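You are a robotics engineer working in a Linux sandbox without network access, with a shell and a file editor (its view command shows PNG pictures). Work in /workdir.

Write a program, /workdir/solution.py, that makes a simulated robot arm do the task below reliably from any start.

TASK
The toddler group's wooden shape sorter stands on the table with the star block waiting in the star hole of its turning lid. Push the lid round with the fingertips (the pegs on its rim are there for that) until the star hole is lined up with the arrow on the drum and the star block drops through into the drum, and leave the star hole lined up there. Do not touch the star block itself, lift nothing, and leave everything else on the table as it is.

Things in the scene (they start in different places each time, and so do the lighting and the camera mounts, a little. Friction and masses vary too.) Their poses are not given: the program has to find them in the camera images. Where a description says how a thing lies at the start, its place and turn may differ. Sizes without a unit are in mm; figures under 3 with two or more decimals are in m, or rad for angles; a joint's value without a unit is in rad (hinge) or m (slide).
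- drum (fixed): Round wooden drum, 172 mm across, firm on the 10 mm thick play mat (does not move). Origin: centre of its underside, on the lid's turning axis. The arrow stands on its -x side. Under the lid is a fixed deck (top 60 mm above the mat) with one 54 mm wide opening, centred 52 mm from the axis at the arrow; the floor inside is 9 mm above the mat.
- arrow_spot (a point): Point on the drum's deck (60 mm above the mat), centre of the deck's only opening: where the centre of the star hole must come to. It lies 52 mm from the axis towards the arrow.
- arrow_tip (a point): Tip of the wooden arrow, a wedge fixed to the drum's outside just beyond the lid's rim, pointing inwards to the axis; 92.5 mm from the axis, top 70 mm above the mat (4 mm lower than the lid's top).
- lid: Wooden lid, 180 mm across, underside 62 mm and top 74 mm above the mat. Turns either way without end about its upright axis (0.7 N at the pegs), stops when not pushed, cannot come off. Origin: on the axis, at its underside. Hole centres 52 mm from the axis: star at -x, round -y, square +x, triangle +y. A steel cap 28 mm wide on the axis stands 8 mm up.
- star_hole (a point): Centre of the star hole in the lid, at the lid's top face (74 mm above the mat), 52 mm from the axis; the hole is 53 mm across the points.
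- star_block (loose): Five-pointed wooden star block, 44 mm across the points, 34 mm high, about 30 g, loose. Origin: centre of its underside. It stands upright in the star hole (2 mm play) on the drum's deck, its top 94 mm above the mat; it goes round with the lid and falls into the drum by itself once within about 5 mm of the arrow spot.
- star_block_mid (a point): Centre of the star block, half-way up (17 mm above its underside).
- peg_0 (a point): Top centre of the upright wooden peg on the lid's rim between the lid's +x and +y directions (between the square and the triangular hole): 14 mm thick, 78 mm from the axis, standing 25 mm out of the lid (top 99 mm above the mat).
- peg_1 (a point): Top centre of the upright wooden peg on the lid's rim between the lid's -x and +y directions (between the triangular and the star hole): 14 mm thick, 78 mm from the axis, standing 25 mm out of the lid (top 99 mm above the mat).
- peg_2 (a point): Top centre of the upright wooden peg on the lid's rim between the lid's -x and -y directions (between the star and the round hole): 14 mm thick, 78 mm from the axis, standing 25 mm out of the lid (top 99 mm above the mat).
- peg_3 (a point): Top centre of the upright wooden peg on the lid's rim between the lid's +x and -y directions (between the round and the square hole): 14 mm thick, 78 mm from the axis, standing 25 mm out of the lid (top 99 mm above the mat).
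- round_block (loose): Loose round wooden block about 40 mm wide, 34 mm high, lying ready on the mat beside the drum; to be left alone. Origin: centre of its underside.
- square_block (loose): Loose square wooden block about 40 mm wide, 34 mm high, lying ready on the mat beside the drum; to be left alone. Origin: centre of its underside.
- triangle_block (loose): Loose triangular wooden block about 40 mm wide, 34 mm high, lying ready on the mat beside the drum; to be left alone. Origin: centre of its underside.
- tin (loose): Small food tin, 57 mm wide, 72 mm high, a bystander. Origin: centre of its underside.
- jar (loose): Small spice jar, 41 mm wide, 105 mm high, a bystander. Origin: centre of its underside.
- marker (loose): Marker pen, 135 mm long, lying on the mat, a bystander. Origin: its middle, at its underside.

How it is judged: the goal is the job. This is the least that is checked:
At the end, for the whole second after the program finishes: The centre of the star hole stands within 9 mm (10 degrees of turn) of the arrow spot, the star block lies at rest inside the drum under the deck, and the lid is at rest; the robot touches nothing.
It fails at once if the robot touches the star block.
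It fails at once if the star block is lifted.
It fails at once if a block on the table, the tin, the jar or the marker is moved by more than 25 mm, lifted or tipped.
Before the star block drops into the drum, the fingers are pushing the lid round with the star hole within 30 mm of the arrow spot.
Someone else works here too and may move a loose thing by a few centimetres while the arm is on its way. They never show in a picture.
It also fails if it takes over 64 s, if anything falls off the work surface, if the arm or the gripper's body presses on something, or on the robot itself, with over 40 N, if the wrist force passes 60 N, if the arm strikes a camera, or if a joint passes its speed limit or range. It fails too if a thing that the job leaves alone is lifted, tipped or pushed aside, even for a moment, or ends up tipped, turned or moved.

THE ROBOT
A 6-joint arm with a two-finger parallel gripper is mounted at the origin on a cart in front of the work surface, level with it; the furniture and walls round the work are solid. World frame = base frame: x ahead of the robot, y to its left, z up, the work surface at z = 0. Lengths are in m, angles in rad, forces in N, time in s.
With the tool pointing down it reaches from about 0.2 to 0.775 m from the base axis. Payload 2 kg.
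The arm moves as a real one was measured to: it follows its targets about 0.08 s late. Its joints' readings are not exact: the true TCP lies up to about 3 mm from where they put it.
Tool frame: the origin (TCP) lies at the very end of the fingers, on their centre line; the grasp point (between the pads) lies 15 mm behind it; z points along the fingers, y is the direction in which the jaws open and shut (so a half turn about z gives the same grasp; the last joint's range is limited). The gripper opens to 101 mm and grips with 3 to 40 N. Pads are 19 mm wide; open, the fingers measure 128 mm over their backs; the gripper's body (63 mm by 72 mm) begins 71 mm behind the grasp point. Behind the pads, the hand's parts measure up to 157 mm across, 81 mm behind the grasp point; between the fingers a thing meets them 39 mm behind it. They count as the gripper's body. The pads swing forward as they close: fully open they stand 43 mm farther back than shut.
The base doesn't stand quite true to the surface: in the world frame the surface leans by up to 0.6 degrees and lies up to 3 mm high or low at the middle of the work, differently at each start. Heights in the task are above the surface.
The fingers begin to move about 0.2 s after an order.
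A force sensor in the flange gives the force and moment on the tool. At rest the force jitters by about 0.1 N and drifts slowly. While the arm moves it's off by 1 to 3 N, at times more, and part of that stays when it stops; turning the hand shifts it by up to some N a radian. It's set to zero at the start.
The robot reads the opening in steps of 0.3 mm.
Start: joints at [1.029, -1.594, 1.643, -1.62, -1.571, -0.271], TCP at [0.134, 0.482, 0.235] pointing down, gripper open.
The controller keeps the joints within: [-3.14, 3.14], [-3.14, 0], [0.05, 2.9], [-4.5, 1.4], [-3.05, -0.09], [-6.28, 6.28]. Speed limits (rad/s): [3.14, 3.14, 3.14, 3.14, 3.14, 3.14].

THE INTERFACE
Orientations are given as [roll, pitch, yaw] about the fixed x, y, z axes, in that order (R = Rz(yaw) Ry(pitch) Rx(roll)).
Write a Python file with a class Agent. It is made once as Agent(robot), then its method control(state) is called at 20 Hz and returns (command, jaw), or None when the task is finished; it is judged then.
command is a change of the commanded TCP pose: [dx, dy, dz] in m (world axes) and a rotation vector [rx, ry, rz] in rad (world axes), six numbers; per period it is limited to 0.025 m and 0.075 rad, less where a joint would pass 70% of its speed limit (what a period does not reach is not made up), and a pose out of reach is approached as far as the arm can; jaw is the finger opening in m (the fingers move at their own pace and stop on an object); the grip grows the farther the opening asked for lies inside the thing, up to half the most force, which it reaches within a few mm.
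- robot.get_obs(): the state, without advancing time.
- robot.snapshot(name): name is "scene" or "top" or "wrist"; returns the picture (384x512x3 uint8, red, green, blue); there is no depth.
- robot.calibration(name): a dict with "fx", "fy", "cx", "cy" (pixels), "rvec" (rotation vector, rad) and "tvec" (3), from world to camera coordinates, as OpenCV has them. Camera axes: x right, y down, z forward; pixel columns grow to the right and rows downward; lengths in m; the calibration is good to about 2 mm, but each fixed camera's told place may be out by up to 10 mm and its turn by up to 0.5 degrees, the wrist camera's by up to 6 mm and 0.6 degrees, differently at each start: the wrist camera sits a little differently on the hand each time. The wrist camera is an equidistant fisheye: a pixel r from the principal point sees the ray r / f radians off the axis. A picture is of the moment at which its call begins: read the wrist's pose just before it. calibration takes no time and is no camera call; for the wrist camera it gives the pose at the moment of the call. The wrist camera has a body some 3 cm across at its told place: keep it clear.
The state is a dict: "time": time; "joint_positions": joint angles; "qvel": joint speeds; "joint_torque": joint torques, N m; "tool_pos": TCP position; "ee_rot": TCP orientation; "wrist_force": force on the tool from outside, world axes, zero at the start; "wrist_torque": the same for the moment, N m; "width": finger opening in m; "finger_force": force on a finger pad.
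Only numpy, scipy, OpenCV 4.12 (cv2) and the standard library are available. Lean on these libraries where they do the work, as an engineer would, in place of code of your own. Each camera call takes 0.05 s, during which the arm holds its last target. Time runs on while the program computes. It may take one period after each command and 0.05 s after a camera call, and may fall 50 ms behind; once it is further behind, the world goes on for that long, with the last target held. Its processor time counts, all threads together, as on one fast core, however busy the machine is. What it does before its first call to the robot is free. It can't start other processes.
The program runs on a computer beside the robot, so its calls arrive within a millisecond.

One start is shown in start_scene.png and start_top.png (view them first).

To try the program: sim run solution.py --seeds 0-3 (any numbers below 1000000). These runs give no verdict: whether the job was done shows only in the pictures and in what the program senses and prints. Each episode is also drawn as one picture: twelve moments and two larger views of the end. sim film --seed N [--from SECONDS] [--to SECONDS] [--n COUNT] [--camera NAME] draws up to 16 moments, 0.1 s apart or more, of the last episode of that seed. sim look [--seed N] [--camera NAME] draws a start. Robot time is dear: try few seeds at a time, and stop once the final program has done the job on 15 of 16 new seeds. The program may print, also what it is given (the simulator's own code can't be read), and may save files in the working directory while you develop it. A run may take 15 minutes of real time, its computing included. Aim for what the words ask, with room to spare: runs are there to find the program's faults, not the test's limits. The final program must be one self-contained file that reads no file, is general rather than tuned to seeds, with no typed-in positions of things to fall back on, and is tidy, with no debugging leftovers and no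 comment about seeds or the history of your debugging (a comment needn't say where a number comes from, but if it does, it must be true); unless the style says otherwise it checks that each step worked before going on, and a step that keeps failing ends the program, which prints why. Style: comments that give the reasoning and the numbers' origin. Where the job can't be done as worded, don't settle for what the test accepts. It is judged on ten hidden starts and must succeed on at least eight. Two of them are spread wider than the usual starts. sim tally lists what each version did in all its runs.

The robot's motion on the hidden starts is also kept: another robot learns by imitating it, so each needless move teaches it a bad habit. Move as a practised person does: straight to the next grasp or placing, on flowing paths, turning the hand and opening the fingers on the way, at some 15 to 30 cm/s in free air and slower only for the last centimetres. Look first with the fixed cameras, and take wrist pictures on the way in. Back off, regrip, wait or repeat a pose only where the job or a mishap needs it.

View /workdir/start_scene.png

View /workdir/start_top.png

```bash
cd /workdir; ls -la; sim --help; sim run --help; sim look --help; sim film --help; python3 -c "import sys,numpy,scipy,cv2;print(sys.version,numpy.__version__,scipy.__version__,cv2.__version__)"; nproc
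```

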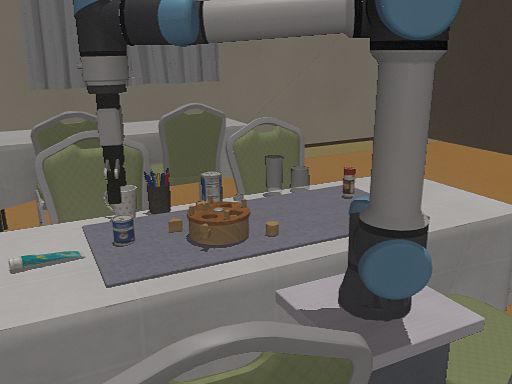

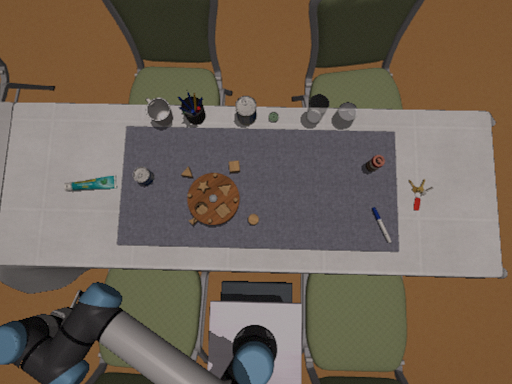

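```text
total 548
drwxr-xr-x  3 agent agent   4096 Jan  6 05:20 .
drwxr-xr-x 23 root  root    4096 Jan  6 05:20 ..
drwxr-xr-x  2 agent agent   4096 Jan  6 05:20 pics
-rw-r--r--  1 agent agent 268992 Jan  1  1970 start_scene.png
-rw-r--r--  1 agent agent 275117 Jan  1  1970 start_top.png
usage: sim [-h] {run,look,film,tally} ...

positional arguments:
  {run,look,film,tally}

options:
  -h, --help            show this help message and exit
usage: sim run [-h] [--seeds SEEDS] [--film] program

positional arguments:
  program

options:
  -h, --help     show this help message and exit
  --seeds SEEDS
  --film
usage: sim look [-h] [--seed SEED] [--camera CAMERA]

options:
  -h, --help       show this help message and exit
  --seed SEED
  --camera CAMERA
usage: sim film [-h] [--seed SEED] [--from START] [--to STOP] [--n N]
                [--camera CAMERA]

options:
  -h, --help       show this help message and exit
  --seed SEED
  --from START
  --to STOP
  --n N
  --camera CAMERA
3.13.15 (main, Aug  5 2026, 12:25:43) [GCC 15.3.0] 2.3.5 1.16.1 4.12.0
4
```

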